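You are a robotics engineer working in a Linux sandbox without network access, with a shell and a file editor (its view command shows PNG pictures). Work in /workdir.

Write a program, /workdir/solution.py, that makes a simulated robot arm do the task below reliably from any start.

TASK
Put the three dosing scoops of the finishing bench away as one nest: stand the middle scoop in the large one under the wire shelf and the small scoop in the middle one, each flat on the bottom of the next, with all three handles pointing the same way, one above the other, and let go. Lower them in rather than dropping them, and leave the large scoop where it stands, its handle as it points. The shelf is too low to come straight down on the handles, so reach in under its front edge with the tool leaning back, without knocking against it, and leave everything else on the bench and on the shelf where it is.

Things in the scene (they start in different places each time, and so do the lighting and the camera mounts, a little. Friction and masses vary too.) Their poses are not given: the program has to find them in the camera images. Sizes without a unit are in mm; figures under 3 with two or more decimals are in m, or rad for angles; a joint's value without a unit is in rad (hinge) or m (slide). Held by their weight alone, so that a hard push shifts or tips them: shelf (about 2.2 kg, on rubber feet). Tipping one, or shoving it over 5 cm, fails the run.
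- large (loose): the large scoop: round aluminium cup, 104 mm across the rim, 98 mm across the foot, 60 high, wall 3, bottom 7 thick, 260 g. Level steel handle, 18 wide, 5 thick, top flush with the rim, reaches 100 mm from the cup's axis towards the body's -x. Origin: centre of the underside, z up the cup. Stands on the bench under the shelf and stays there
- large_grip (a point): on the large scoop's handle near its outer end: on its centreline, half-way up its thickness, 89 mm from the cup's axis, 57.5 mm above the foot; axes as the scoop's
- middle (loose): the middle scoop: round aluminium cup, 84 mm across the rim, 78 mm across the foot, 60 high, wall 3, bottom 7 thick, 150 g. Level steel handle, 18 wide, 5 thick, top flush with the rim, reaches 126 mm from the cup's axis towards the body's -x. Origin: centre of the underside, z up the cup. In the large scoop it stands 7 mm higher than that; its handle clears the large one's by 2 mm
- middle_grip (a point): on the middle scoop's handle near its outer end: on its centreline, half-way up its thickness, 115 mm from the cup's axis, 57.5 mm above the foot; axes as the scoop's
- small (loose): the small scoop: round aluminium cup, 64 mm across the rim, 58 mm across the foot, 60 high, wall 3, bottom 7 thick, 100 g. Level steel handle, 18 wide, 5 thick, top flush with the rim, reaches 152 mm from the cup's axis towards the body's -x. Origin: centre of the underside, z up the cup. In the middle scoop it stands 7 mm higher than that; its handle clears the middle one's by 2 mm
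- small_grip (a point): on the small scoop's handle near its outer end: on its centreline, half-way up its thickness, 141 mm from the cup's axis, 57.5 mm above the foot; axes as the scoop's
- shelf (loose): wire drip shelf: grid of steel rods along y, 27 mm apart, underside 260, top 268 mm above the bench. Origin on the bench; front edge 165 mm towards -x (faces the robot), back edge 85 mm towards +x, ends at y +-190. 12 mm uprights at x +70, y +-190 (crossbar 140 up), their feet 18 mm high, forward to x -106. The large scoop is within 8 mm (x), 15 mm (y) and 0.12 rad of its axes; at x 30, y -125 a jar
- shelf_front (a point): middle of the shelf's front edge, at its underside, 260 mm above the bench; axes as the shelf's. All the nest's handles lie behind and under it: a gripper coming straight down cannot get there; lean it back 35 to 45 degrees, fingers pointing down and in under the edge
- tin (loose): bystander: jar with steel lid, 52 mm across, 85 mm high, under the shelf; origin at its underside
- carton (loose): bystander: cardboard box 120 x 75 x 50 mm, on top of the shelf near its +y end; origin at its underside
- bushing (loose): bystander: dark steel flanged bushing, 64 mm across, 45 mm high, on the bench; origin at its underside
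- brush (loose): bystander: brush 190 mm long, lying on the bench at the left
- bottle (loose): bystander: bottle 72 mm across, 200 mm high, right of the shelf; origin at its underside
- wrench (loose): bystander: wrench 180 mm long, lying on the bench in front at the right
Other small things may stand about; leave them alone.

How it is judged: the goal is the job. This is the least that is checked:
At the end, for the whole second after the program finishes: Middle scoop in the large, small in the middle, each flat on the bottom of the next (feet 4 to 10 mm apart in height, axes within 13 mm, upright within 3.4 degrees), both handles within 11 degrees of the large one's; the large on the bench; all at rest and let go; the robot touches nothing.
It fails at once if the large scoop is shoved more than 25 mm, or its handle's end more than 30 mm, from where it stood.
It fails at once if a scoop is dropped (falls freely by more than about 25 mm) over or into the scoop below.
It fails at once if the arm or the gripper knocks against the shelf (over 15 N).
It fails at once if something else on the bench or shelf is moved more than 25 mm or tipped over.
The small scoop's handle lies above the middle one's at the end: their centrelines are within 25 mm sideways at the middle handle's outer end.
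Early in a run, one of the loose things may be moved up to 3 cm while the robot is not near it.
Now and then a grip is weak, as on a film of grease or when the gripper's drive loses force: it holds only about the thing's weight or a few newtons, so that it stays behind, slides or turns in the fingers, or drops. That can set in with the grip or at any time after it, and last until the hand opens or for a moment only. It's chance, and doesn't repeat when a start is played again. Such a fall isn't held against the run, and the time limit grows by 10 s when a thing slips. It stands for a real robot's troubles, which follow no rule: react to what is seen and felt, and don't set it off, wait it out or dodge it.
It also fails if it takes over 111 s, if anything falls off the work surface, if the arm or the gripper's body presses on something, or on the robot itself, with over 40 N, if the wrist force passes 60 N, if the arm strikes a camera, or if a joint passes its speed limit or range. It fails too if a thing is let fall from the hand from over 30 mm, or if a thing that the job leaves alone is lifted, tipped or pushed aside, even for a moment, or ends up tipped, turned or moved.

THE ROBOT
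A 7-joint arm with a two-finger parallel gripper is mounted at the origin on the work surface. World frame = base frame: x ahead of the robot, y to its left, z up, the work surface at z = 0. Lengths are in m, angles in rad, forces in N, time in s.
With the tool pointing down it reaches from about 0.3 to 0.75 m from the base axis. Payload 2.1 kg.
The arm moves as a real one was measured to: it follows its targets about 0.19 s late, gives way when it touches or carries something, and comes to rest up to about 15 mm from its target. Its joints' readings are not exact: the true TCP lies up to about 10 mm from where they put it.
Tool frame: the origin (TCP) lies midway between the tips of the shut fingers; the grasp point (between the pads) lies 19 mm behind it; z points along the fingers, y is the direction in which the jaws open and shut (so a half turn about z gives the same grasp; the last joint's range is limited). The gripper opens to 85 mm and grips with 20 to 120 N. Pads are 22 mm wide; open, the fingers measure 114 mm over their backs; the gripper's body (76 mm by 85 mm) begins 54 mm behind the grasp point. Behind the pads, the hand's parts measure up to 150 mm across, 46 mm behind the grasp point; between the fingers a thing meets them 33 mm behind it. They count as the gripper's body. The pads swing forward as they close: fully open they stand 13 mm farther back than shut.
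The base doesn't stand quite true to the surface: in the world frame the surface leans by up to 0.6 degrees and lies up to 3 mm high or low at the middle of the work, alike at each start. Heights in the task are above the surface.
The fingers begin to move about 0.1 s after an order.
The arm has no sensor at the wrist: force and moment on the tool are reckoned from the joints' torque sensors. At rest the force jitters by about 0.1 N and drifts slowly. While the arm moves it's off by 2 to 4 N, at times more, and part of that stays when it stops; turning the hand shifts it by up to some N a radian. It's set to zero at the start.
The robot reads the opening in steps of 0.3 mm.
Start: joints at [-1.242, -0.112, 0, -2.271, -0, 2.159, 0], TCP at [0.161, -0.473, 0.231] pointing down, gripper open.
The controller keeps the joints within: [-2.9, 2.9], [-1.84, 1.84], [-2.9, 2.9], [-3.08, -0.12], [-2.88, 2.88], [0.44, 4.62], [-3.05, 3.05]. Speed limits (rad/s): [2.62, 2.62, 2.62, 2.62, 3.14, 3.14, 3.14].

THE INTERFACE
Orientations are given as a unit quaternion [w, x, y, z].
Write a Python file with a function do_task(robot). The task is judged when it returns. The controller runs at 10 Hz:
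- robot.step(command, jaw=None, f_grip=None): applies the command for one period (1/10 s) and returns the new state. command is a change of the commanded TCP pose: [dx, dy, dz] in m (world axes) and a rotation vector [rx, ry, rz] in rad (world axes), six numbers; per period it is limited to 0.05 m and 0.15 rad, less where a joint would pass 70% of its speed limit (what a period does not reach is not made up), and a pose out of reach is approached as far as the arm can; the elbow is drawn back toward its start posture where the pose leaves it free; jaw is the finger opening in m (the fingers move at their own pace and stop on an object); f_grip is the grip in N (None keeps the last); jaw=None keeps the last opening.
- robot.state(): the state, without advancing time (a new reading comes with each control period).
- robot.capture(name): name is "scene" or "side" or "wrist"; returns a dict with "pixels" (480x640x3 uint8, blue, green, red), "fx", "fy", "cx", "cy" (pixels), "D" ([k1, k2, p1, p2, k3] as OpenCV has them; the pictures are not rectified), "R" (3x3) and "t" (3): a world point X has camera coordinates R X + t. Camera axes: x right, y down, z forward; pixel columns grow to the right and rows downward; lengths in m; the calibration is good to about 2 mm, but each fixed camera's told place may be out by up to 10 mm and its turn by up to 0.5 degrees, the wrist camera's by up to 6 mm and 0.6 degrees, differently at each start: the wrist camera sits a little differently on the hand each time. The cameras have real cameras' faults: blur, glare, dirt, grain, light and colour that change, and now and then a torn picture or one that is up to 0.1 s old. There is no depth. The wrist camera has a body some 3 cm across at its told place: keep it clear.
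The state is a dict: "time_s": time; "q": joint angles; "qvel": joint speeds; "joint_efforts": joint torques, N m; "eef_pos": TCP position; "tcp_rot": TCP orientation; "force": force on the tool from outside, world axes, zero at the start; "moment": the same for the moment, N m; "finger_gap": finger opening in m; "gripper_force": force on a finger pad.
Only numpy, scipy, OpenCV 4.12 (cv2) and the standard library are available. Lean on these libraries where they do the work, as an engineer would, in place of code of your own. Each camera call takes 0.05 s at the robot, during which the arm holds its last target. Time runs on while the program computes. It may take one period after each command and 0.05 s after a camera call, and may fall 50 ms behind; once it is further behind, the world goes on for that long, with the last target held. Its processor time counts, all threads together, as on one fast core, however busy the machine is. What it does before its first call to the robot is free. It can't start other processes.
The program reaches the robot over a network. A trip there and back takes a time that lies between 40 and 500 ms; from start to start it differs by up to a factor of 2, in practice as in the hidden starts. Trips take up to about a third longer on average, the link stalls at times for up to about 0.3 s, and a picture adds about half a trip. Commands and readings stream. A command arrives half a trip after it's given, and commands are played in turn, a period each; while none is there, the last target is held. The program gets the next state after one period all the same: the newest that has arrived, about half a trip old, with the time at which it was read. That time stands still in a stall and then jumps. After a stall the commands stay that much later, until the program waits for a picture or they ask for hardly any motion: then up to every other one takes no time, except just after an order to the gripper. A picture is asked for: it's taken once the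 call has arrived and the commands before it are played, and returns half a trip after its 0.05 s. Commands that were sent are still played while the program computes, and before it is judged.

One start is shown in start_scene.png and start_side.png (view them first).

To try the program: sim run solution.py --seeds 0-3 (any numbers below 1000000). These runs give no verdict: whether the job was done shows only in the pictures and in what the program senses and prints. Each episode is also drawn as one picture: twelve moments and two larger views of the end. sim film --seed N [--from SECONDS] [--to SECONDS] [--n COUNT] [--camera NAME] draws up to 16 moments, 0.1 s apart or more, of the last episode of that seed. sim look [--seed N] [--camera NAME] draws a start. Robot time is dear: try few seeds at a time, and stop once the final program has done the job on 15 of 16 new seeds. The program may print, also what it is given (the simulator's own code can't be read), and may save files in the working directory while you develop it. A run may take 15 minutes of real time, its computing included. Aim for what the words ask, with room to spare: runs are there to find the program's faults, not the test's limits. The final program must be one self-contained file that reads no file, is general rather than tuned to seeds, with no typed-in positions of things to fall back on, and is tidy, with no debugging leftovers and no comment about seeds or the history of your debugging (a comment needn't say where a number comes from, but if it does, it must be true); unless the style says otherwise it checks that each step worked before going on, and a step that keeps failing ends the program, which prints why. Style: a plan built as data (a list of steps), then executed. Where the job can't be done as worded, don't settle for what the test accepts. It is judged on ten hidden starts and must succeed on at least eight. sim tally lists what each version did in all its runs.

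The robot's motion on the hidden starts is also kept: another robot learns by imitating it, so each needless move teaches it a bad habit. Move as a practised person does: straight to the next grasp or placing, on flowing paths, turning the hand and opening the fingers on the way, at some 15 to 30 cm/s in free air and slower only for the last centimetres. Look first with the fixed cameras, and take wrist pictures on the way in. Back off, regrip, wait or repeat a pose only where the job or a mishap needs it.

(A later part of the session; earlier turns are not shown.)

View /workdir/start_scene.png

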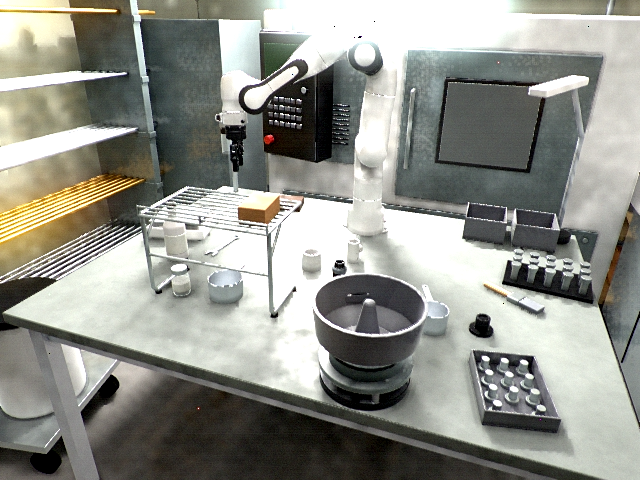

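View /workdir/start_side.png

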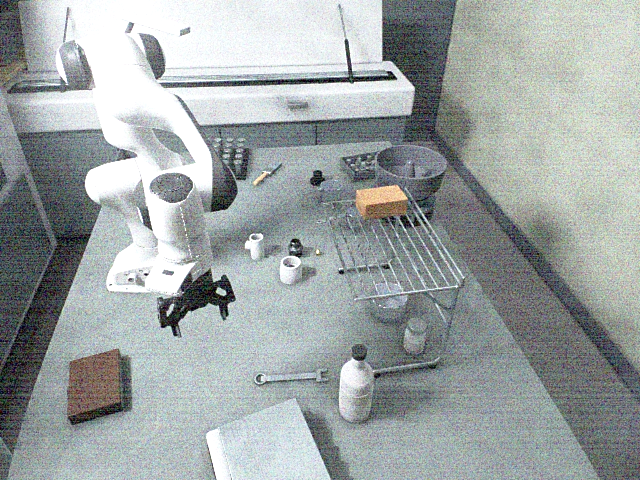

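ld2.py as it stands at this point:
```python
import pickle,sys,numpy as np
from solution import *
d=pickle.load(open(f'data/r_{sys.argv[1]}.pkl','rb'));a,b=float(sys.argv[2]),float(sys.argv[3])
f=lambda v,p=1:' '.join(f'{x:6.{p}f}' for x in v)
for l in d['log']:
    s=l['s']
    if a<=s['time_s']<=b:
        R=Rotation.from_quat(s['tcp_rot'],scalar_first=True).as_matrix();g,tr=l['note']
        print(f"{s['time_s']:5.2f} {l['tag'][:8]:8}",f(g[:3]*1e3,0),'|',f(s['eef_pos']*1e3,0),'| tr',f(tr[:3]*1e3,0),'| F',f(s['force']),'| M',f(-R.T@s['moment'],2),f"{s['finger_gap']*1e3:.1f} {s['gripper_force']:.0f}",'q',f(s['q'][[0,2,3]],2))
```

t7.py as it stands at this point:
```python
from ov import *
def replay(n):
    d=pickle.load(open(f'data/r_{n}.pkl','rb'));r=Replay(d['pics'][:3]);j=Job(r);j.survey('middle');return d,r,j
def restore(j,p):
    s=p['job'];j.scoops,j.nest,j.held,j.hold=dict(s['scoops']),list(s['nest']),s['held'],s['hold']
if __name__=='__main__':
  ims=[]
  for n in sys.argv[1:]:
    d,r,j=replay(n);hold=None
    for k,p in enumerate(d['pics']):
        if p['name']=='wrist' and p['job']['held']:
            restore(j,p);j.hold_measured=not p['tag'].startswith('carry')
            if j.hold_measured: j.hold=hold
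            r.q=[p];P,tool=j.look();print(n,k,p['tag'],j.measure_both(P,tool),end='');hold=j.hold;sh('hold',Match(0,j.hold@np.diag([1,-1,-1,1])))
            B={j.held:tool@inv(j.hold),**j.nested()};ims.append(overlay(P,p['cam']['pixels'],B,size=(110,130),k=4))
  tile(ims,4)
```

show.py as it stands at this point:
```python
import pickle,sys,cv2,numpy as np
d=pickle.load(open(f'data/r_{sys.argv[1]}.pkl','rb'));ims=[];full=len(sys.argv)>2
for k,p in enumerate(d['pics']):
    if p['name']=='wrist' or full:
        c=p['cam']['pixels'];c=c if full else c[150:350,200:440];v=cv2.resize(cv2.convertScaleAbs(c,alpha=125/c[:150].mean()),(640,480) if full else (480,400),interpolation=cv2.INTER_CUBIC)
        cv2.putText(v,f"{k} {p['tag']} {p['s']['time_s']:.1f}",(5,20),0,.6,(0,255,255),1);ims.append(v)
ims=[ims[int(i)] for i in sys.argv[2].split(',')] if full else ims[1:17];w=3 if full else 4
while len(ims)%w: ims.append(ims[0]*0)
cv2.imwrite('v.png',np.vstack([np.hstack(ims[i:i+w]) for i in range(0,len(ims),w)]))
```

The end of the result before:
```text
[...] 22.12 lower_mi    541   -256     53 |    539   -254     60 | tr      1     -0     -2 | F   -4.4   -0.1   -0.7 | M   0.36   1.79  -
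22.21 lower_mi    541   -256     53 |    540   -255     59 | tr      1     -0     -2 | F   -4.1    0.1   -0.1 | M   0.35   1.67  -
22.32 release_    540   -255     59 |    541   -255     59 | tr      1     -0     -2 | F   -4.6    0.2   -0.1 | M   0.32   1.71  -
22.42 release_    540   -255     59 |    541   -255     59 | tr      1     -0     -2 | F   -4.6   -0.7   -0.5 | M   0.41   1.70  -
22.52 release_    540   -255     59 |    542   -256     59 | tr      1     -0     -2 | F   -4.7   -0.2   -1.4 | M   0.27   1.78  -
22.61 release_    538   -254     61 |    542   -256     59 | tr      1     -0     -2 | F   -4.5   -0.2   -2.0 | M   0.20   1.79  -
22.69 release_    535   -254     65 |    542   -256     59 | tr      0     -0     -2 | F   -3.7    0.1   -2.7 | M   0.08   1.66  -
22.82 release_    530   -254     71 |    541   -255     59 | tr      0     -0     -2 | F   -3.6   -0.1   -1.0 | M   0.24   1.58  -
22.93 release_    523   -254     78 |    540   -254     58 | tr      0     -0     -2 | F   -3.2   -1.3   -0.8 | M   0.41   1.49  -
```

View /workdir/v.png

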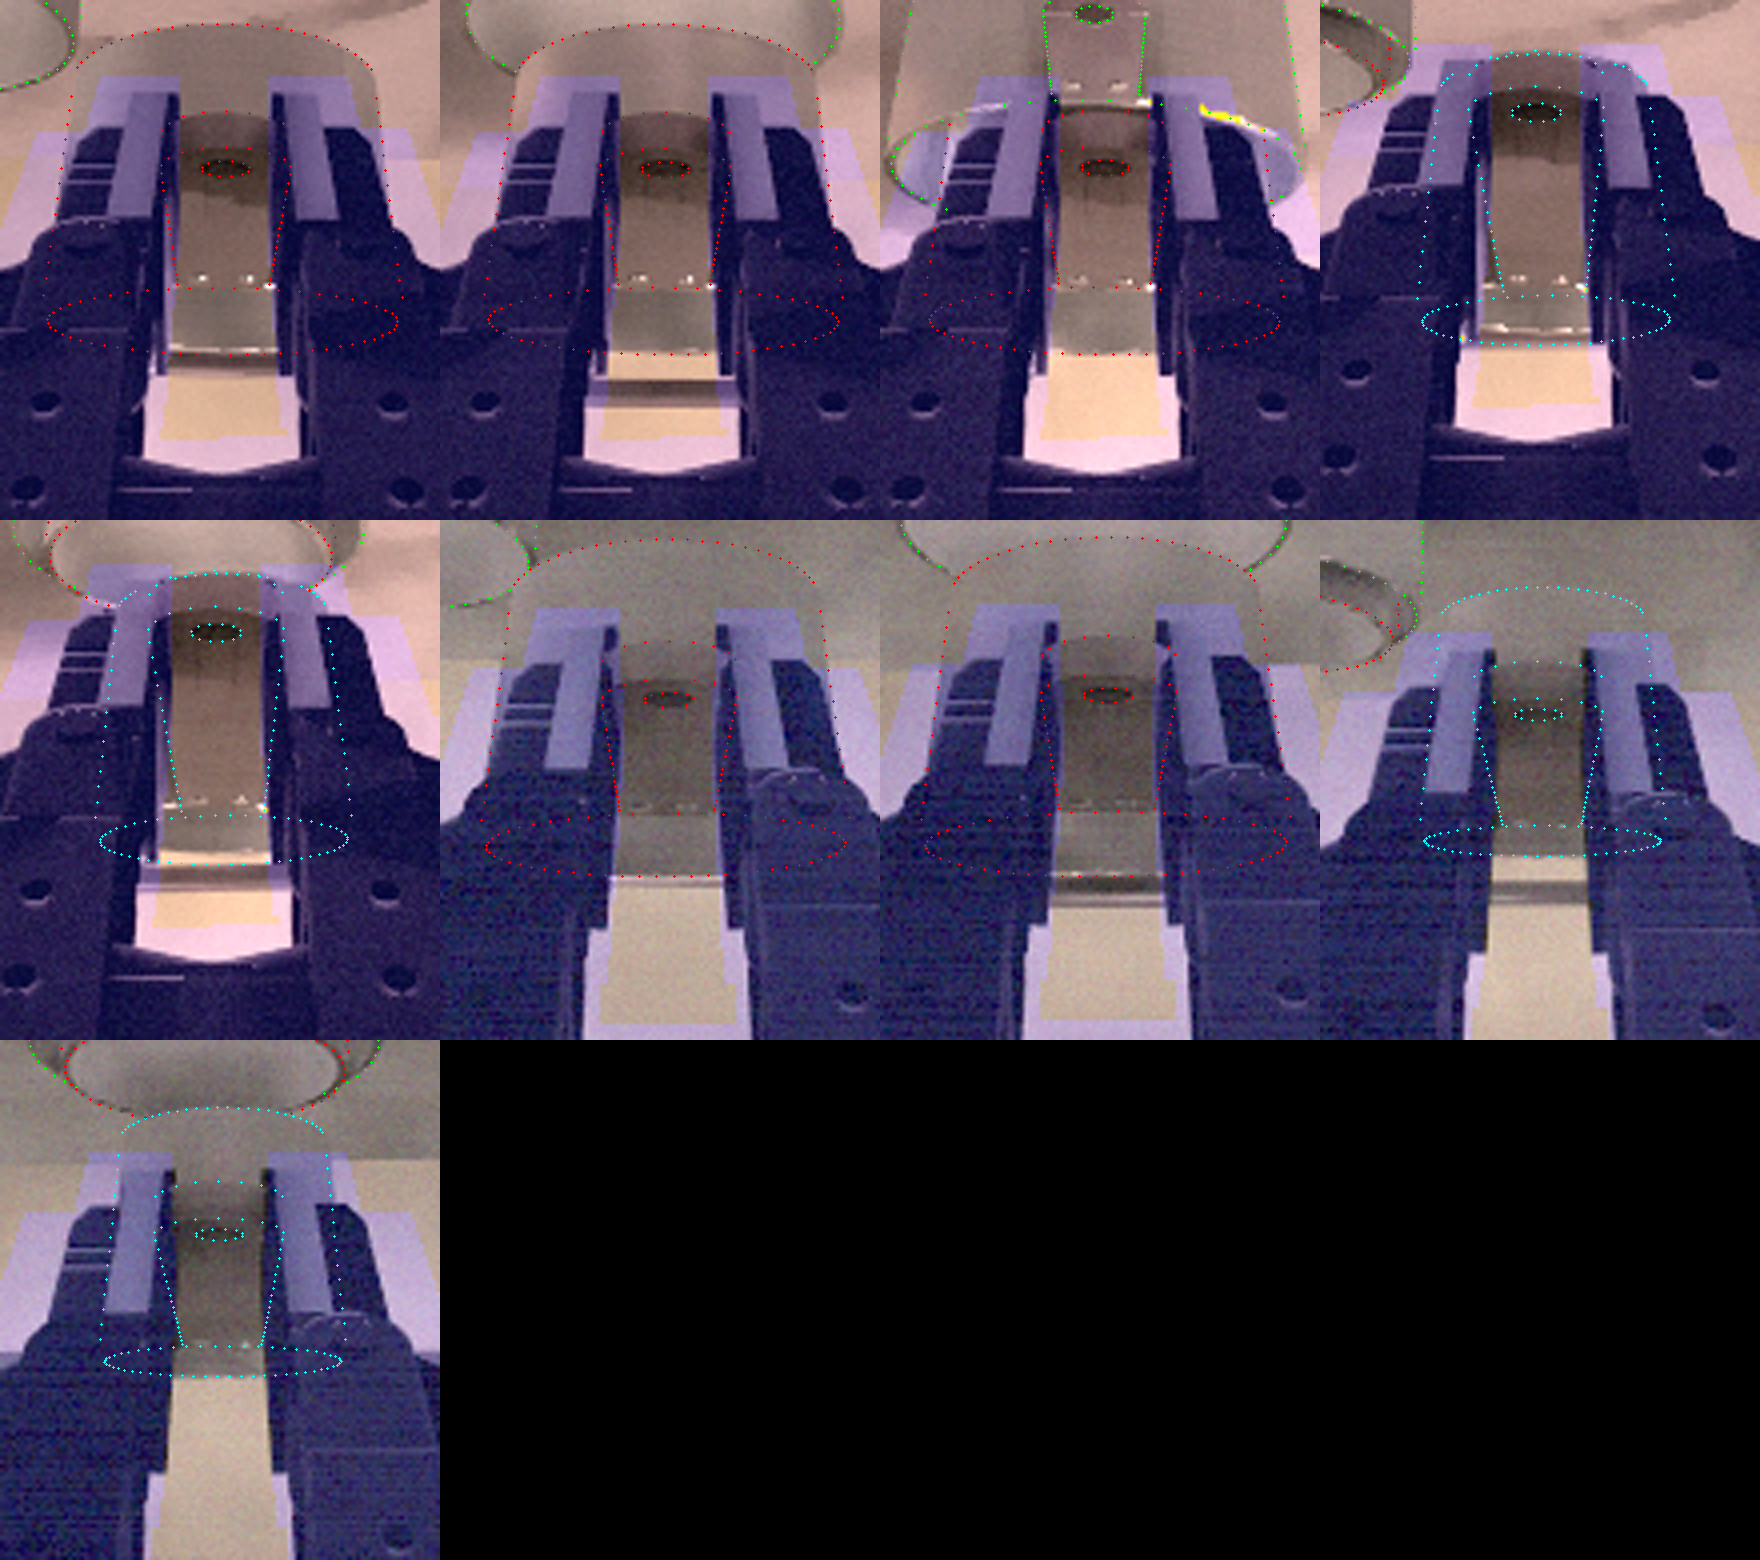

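```bash
cd /workdir && sim film --seed 6 --from 20.9 --to 21.8 --n 4 --camera side; python3 ld2.py 4 21.0 21.3; python3 -c "
import pickle
d=pickle.load(open('data/r_4.pkl','rb'))
print([l['s']['q'].round(2) for l in d['log'] if 21.15<l['s']['time_s']<21.25])"
```

```text
picture: /workdir/pics/part_0_6.png
21.01 lower_mi    541   -256     74 |    542   -255     95 | tr     -1      0     -2 | F   -2.7   -1.7   -1.4 | M   0.48   1.79  -0.08 13.8 98 q  -1.00   0.25  -2.40
21.09 lower_mi    541   -256     69 |    541   -253     90 | tr     -1      0     -2 | F   -2.4   -1.6   -1.4 | M   0.47   1.75  -0.04 13.8 98 q  -0.99   0.25  -2.41
21.20 lower_mi    541   -256     65 |    541   -252     83 | tr     -1     -0     -2 | F  -10.1   -0.6    6.3 | M   0.71   1.15  -0.32 13.8 98 q  -0.99   0.24  -2.42
21.26 lower_mi    541   -256     62 |    541   -253     83 | tr     -0     -0     -2 | F   -5.4   -0.2    3.6 | M   0.52   1.32  -0.16 13.8 98 q  -0.98   0.24  -2.43
[array([-0.99,  0.45,  0.24, -2.42, -0.96,  3.6 ,  0.27])]
```

View /workdir/pics/part_0_6.png

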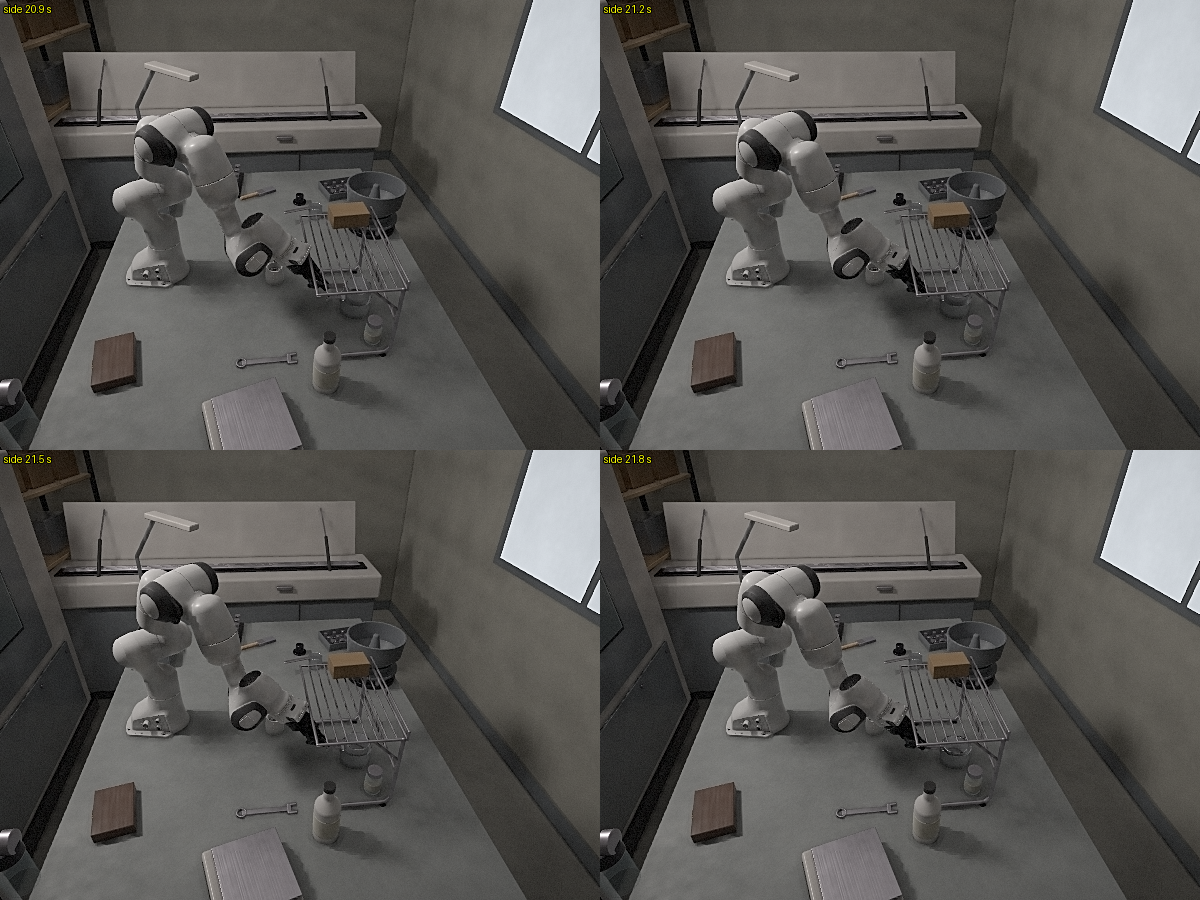

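```bash
cd /workdir && cat > t8.py <<'E'
from t7 import *
ims=[]
for n in(0,3,4):
  d=pickle.load(open(f'data/r_{n}.pkl','rb'))
  for p in d['pics'][:2]+d['pics'][-2:]:
    if p['name']=='wrist':continue
    P=Picture(p['cam']);s=p['s'];T=pose(s['eef_pos']);T[:3,:3]=Rotation.from_quat(s['tcp_rot'],scalar_first=True).as_matrix()
    pix=cv2.undistort(p['cam']['pixels'],P.K,np.array(p['cam']['D']))
    c=P.project(apply(T,[0,0,-.17])).astype(int);x0,y0=max(c[0]-50,0),max(c[1]-50,0);k=4
    v=cv2.resize(cv2.convertScaleAbs(pix[y0:y0+100,x0:x0+100],alpha=1.5),None,fx=k,fy=k,interpolation=cv2.INTER_CUBIC)
    def dots(pts,col):
        for u,w in P.project(apply(T,pts)): cv2.circle(v,(int((u-x0+.5)*k),int((w-y0+.5)*k)),1,col,-1)
    dots(arc(0,-.1734,.044,0,6.28,24)[:,:3],(0,255,0));dots(line((0,0,0),(0,0,-.28),14)[:,:3],(0,255,255))
    for z in(-.18,-.21):
        dots(line((0,0,z),(.066,.066,z),9)[:,:3],(0,0,255));dots(line((0,0,z),(.066,-.066,z),9)[:,:3],(255,0,0))
    ims.append(v)
tile(ims,4)
E
python3 t8.py; cp v.png v2.png; python3 show.py 4 3,5,6,7,10,11
```

View /workdir/v2.png

View /workdir/v.png

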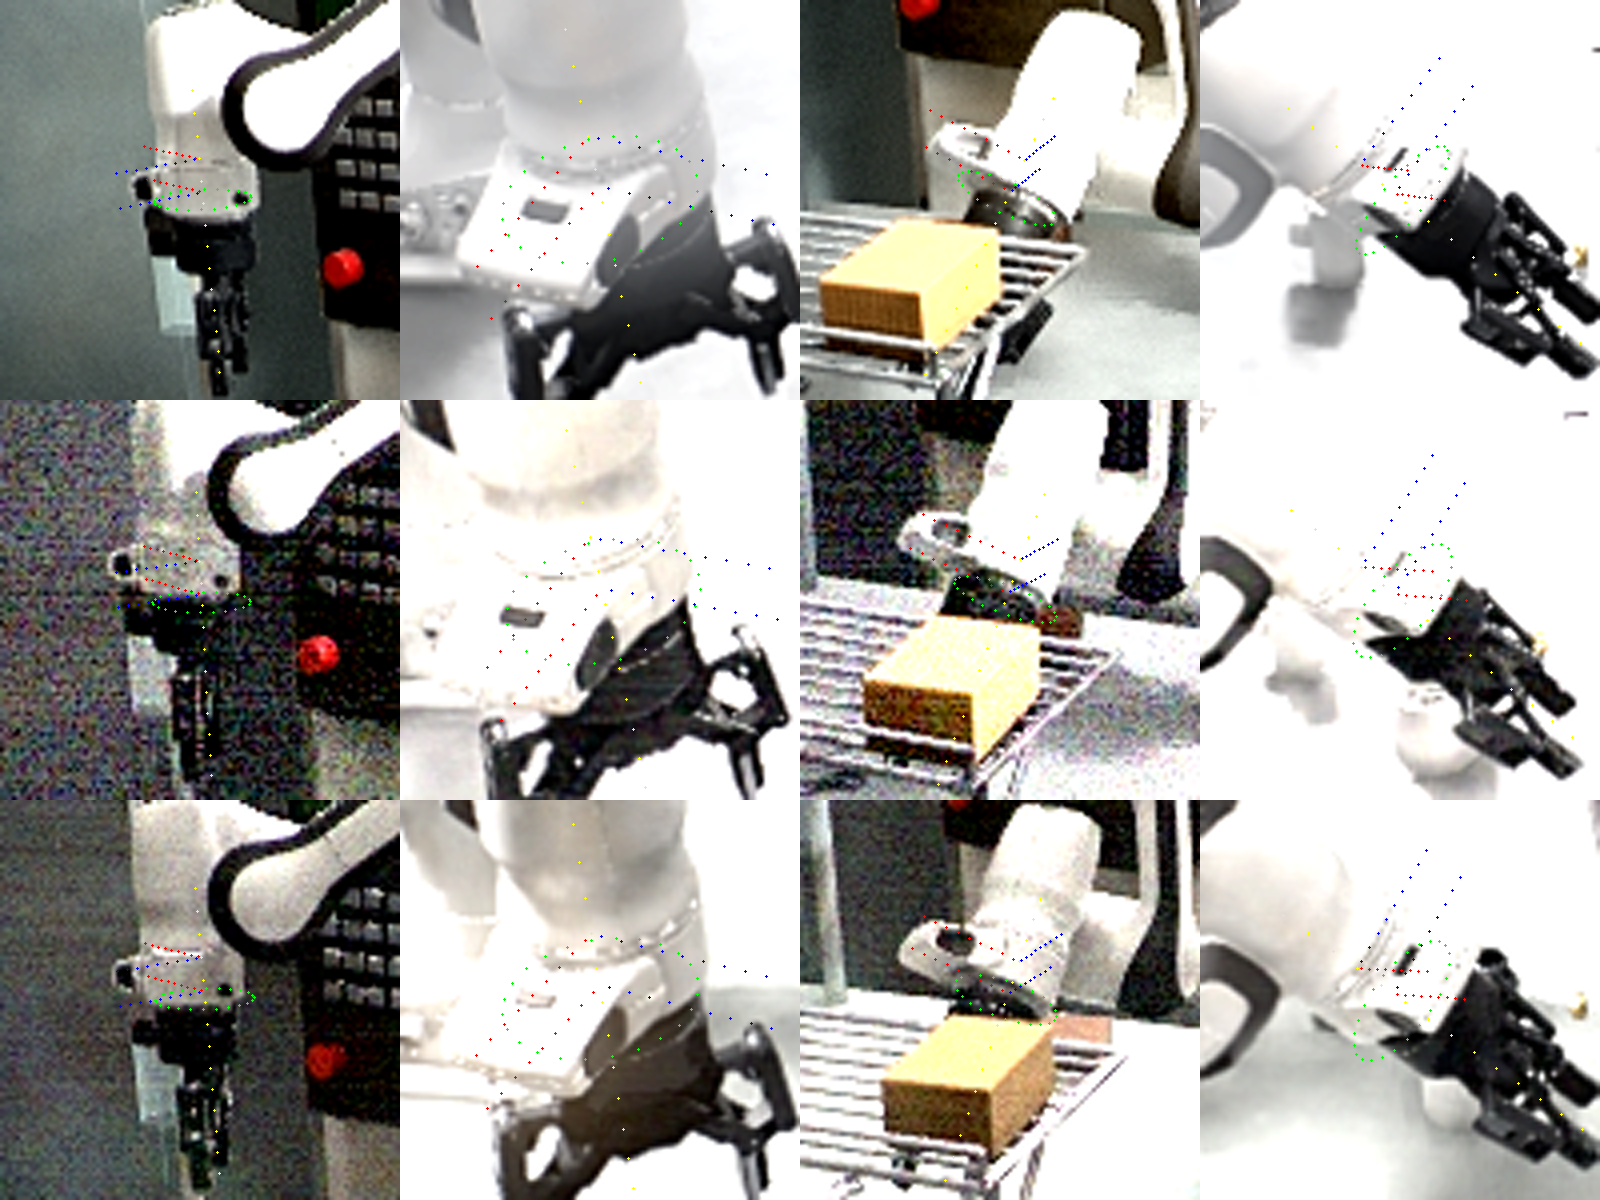

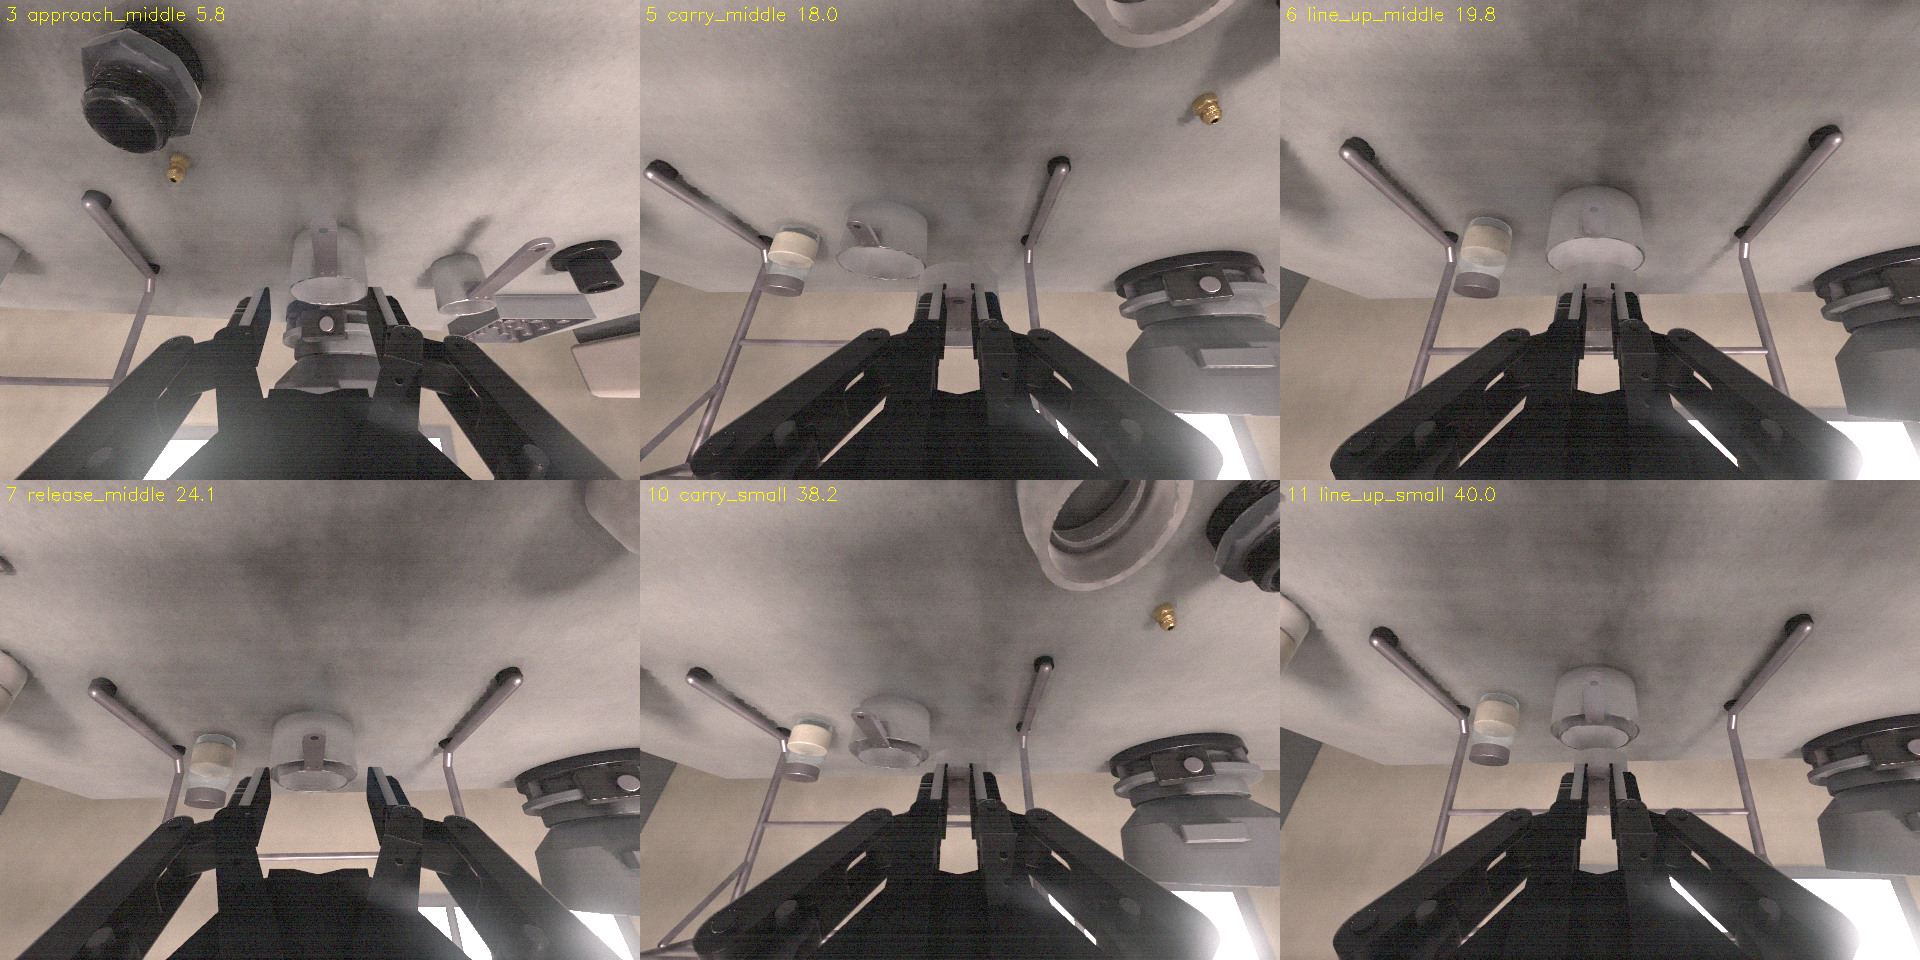

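```bash
cd /workdir && cp solution.py sol_v4.py && cat > t9.py <<'E'
from t7 import *
def rod(a,b,radius,eye,n):
    axis=line(a,b,n);side=np.cross(axis[0,3:],eye-a);side=np.r_[radius*side/norm(side),0,0,0]
    return np.vstack([axis+side,axis-side])
def stand_edges(eye,n=10):
    parts=[rod((SHELF_POST,-0.17,.14),(SHELF_POST,.17,.14),.004,eye,n)]
    for y in(-SHELF_END,SHELF_END):
        parts+=[rod((SHELF_TOE+.016,y,.012),(.05,y,.012),.006,eye,n),rod((SHELF_POST,y,.03),(SHELF_POST,y,.2),.006,eye,n)]
    return np.vstack(parts)
ims=[]
for n in sys.argv[1:]:
    d,r,j=replay(n);print('fixed',j.shelf[:3,3]*1e3,np.degrees(yaw_of(j.shelf)));sh0=j.shelf
    for k,p in enumerate(d['pics']):
        if p['name']=='wrist' and p['tag'][:4] in('carr','line','rele') and 'job' in p:
            r.q=[p];P,tool=j.look();t=time.time()
            C=sh0@poses(grid(span(.024,.004),span(.024,.004),[0],span(.075,.025)))
            st=C[np.argmax(P.score(stand_edges(apply(inv(sh0),P.eye),4),C))]
            m=P.fit(stand_edges,st,[.02,.02,.008,.015,.015,.1]);sh(f"{n} {k} {p['tag']} {time.time()-t:.2f}",m)
            if k+1<len(d['pics']): print('          large in shelf',(inv(m.pose)@d['pics'][k+1]['job']['scoops']['large'])[:3,3]*1e3,'front',apply(m.pose,[SHELF_FRONT,-.04,.264])*1e3)
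            if 'middle' in p['tag'] and p['tag'][0]!='r':
                v=cv2.resize(cv2.convertScaleAbs(p['cam']['pixels'][100:400],alpha=125/p['cam']['pixels'][:150].mean()),None,fx=1.5,fy=1.5)
                for u,w in P.project(apply(m.pose,np.r_[stand_edges(apply(inv(m.pose),P.eye))[:,:3],[[SHELF_TOE,-.19,.012],[SHELF_TOE,.19,.012]]])): cv2.circle(v,(int((u+.5)*1.5),int((w-99.5)*1.5)),1,(0,255,0),-1)
                ims.append(v)
tile(ims,2)
E
python3 t9.py 3 4
```

View /workdir/v.png

```text
fixed [ 659.1 -243.6    0. ] -2.7267501599567043
    3 5 carry_middle 0.05 0.62 [ 649.9 -241.5   -1.4] [-2.2 -1.5  0.5]
          large in shelf [-8.8 -5.2  0.1] front [ 476.6 -277.   257.9]
    3 6 line_up_middle 0.04 0.62 [ 645.  -245.9   -0.4] [-1.5 -0.3  0.7]
          large in shelf [-4.3 -3.6 -2.9] front [ 477.6 -284.8  262.2]
    3 8 release_middle 0.04 0.57 [ 635.5 -240.2   -0.7] [-1.5 -0.5 -0.5]
          large in shelf [ 0.7 -8.3  2.5] front [ 467.  -273.3  262.1]
    3 10 carry_small 0.04 0.59 [ 632.  -243.6    1.1] [-1.9 -0.3  1.4]
          large in shelf [ 5.4 -1.5 -0.1] front [ 464.2 -284.4  263.2]
    3 11 line_up_small 0.04 0.64 [ 643.4 -245.1   -1.7] [-1.6 -0.1  0.8]
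          large in shelf [-5.8 -4.  -0.5] front [ 476.8 -283.9  261.5]
    3 12 release_small 0.04 0.62 [ 645.1 -245.2   -0.1] [-1.4 -0.2  0.9]
          large in shelf [-7.9 -3.2  0.7] front [ 478.  -285.   262.6]
fixed [ 655.2 -259.6    0. ] -1.9925026465935907
    4 5 carry_middle 0.04 0.66 [ 637.6 -263.2    1.2] [-0.4 -0.9  0.5]
          large in shelf [12.4  3.  -3.7] front [ 468.3 -304.6  262.2]
    4 6 line_up_middle 0.04 0.67 [ 634.1 -265.7   -1.5] [-0.7 -0.5  0.1]
          large in shelf [11.3  4.  -1.8] front [ 466.3 -304.1  261. ]
    4 7 release_middle 0.04 0.62 [ 647.3 -262.1   -1.2] [-0.2 -0.  -0.7]
          large in shelf [-3.1  0.5  1.6] front [ 482.1 -298.3  263.2]
    4 10 carry_small 0.04 0.67 [ 637.4 -262.1    0.1] [-0.8 -0.7  0.4]
          large in shelf [ 9.   3.2 -0.4] front [ 468.7 -301.5  261.9]
    4 11 line_up_small 0.04 0.66 [ 634.  -263.8   -1.5] [-0.7 -0.3  0.4]
          large in shelf [9.5 3.9 0.2] front [ 467.1 -303.6  261.4]
    4 12 release_small 0.04 0.66 [ 635.2 -263.    -0.3] [-0.8 -0.3  0.2]
          large in shelf [10.5  3.5  0.5] front [ 468.3 -301.3  262.8]
```

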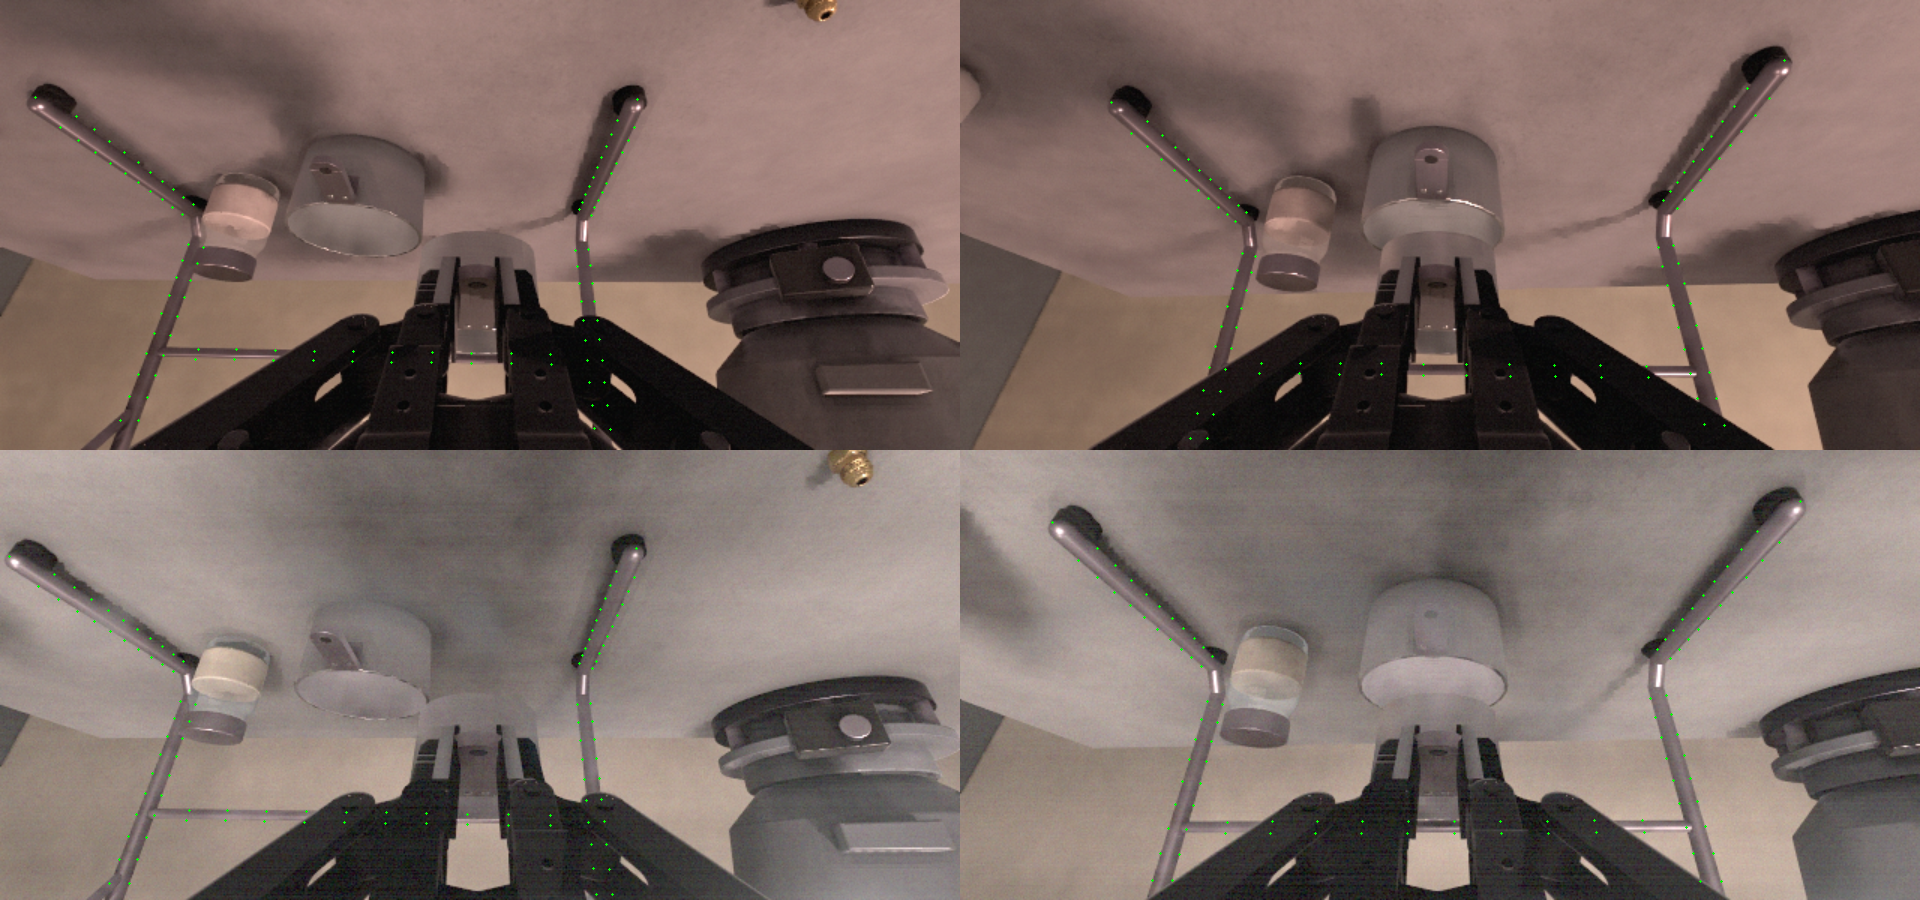

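```bash
cd /workdir && cat > t9.py <<'E'
from t7 import *
def rod(a,b,radius,eye,n):
    axis=line(a,b,n);side=np.cross(axis[0,3:],eye-a);side=np.r_[radius*side/norm(side),0,0,0]
    return np.vstack([axis+side,axis-side])
def rod_end(c,back,radius,eye,n):
    ray=(eye-c)/norm(eye-c);u=np.cross(ray,back);u/=norm(u);v=np.cross(u,ray);a=np.linspace(-1.2,1.2,n)[:,None]
    return np.c_[c+radius*(np.cos(a)*v+np.sin(a)*u),np.cos(a)*u-np.sin(a)*v]
def stand_edges(eye,n=10):
    parts=[rod((SHELF_POST,-0.17,.14),(SHELF_POST,.17,.14),.0035,eye,n)]
    for y in(-SHELF_END,SHELF_END):
        parts+=[rod((SHELF_TOE+.006,y,.012),(.05,y,.012),.006,eye,n),rod((SHELF_POST,y,.03),(SHELF_POST,y,.14),.006,eye,n),rod_end(np.array([SHELF_TOE+.006,y,.012]),[-1,0,0],.006,eye,n)]
    return np.vstack(parts)
ims=[]
for n in sys.argv[1:]:
    d,r,j=replay(n);print('fixed',j.shelf[:3,3]*1e3,np.degrees(yaw_of(j.shelf)));sh0=j.shelf
    for k,p in enumerate(d['pics']):
        if p['name']=='wrist' and p['tag'][:4] in('carr','line','rele') and 'job' in p:
            r.q=[p];P,tool=j.look();P.maps();t=time.time();L=d['pics'][k+1]['job']['scoops']['large']
            pl=grid(span(.024,.004),span(.02,.004),[0],span(.06,.02));base=pose(L[:3,3],yaw_of(sh0));C=base@poses(pl)
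            sc=P.score(stand_edges(apply(inv(base),P.eye),4),C)
            ms=[P.fit(stand_edges,C[i],[.01,.01,.004,.012,.012,.05],widths=(3,2,1.5,1.2,1,1)) for i in peaks(pl,sc,4,.007)];m=best(ms)
            print(f"{n} {k} {p['tag']:15} {time.time()-t:.2f}",[('%.2f'%x.score,int(x.pose[0,3]*1e3)) for x in ms],end=' ')
            print('large in shelf',(inv(m.pose)@L)[:3,3]*1e3,'front',apply(m.pose,[SHELF_FRONT,-.04,.264])*1e3,np.degrees(Rotation.from_matrix(m.pose[:3,:3]).as_euler('ZYX')))
            if 'middle' in p['tag'] and p['tag'][0]!='r':
                v=cv2.resize(cv2.convertScaleAbs(p['cam']['pixels'][100:400],alpha=125/p['cam']['pixels'][:150].mean()),None,fx=1.5,fy=1.5)
                for u,w in P.project(apply(m.pose,stand_edges(apply(inv(m.pose),P.eye))[:,:3])): cv2.circle(v,(int((u+.5)*1.5),int((w-99.5)*1.5)),1,(0,255,0),-1)
                ims.append(v)
tile(ims,2)
E
python3 t9.py 3 4
```

View /workdir/v.png

```text
fixed [ 659.1 -243.6    0. ] -2.7267501599567043
3 5 carry_middle    0.05 [('0.55', 645), ('0.56', 652), ('0.52', 634), ('0.52', 650)] large in shelf [-11.9  -4.6  -0.7] front [ 476.6 -278.7  256.7] [-2.1 -2.2  0.7]
3 6 line_up_middle  0.04 [('0.62', 643), ('0.49', 656), ('0.46', 632), ('0.52', 656)] large in shelf [-3.3  0.3 -2.5] front [ 472.  -298.6  257.3] [ 0.4 -1.6  1.7]
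3 8 release_middle  0.03 [('0.62', 650), ('0.55', 657), ('0.47', 644), ('0.49', 631)] large in shelf [-14.5  -4.4   1.9] front [ 481.4 -281.4  262. ] [-1.7 -0.7  0.4]
3 10 carry_small     0.04 [('0.55', 653), ('0.55', 650), ('0.56', 652), ('0.49', 631)] large in shelf [-15.5  -2.6   1. ] front [ 483.4 -281.6  261.5] [-1.8 -0.7  0.8]
3 11 line_up_small   0.04 [('0.60', 647), ('0.55', 650), ('0.58', 640), ('0.49', 631)] large in shelf [-10.1  -4.8  -0.3] front [ 478.3 -281.2  259.8] [-1.8 -0.7  0.4]
3 12 release_small   0.03 [('0.60', 650), ('0.53', 653), ('0.50', 646), ('0.47', 637)] large in shelf [-13.4  -4.5   0.9] front [ 482.6 -281.6  262.3] [-1.6 -0.4  0.5]
fixed [ 655.2 -259.6    0. ] -1.9925026465935907
4 5 carry_middle    0.05 [('0.54', 640), ('0.63', 640), ('0.60', 633), ('0.49', 644)] large in shelf [ 9.6  3.  -4.3] front [ 467.2 -304.2  260.3] [-0.5 -1.7  0.5]
4 6 line_up_middle  0.04 [('0.63', 637), ('0.51', 645), ('0.56', 634), ('0.51', 642)] large in shelf [ 8.4  4.2 -2.4] front [ 465.9 -304.6  259.3] [-0.7 -1.2  0.1]
4 7 release_middle  0.04 [('0.63', 638), ('0.58', 645), ('0.48', 622), ('0.48', 658)] large in shelf [5.3 3.7 1.2] front [ 471.7 -302.2  262.2] [-0.9 -0.3 -0.1]
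4 10 carry_small     0.04 [('0.63', 641), ('0.58', 633), ('0.54', 622), ('0.51', 639)] large in shelf [ 4.7  3.  -0.4] front [ 469.1 -298.8  259.7] [-1.3 -1.5  0.1]
4 11 line_up_small   0.04 [('0.62', 637), ('0.56', 633), ('0.53', 643), ('0.47', 621)] large in shelf [ 5.9  4.  -0.8] front [ 465.1 -303.9  258.5] [-0.6 -1.6  0.4]
4 12 release_small   0.04 [('0.61', 639), ('0.58', 647), ('0.60', 637), ('0.57', 647)] large in shelf [6.6 3.8 0.3] front [ 471.5 -302.4  262.3] [-0.7 -0.5  0.2]
```

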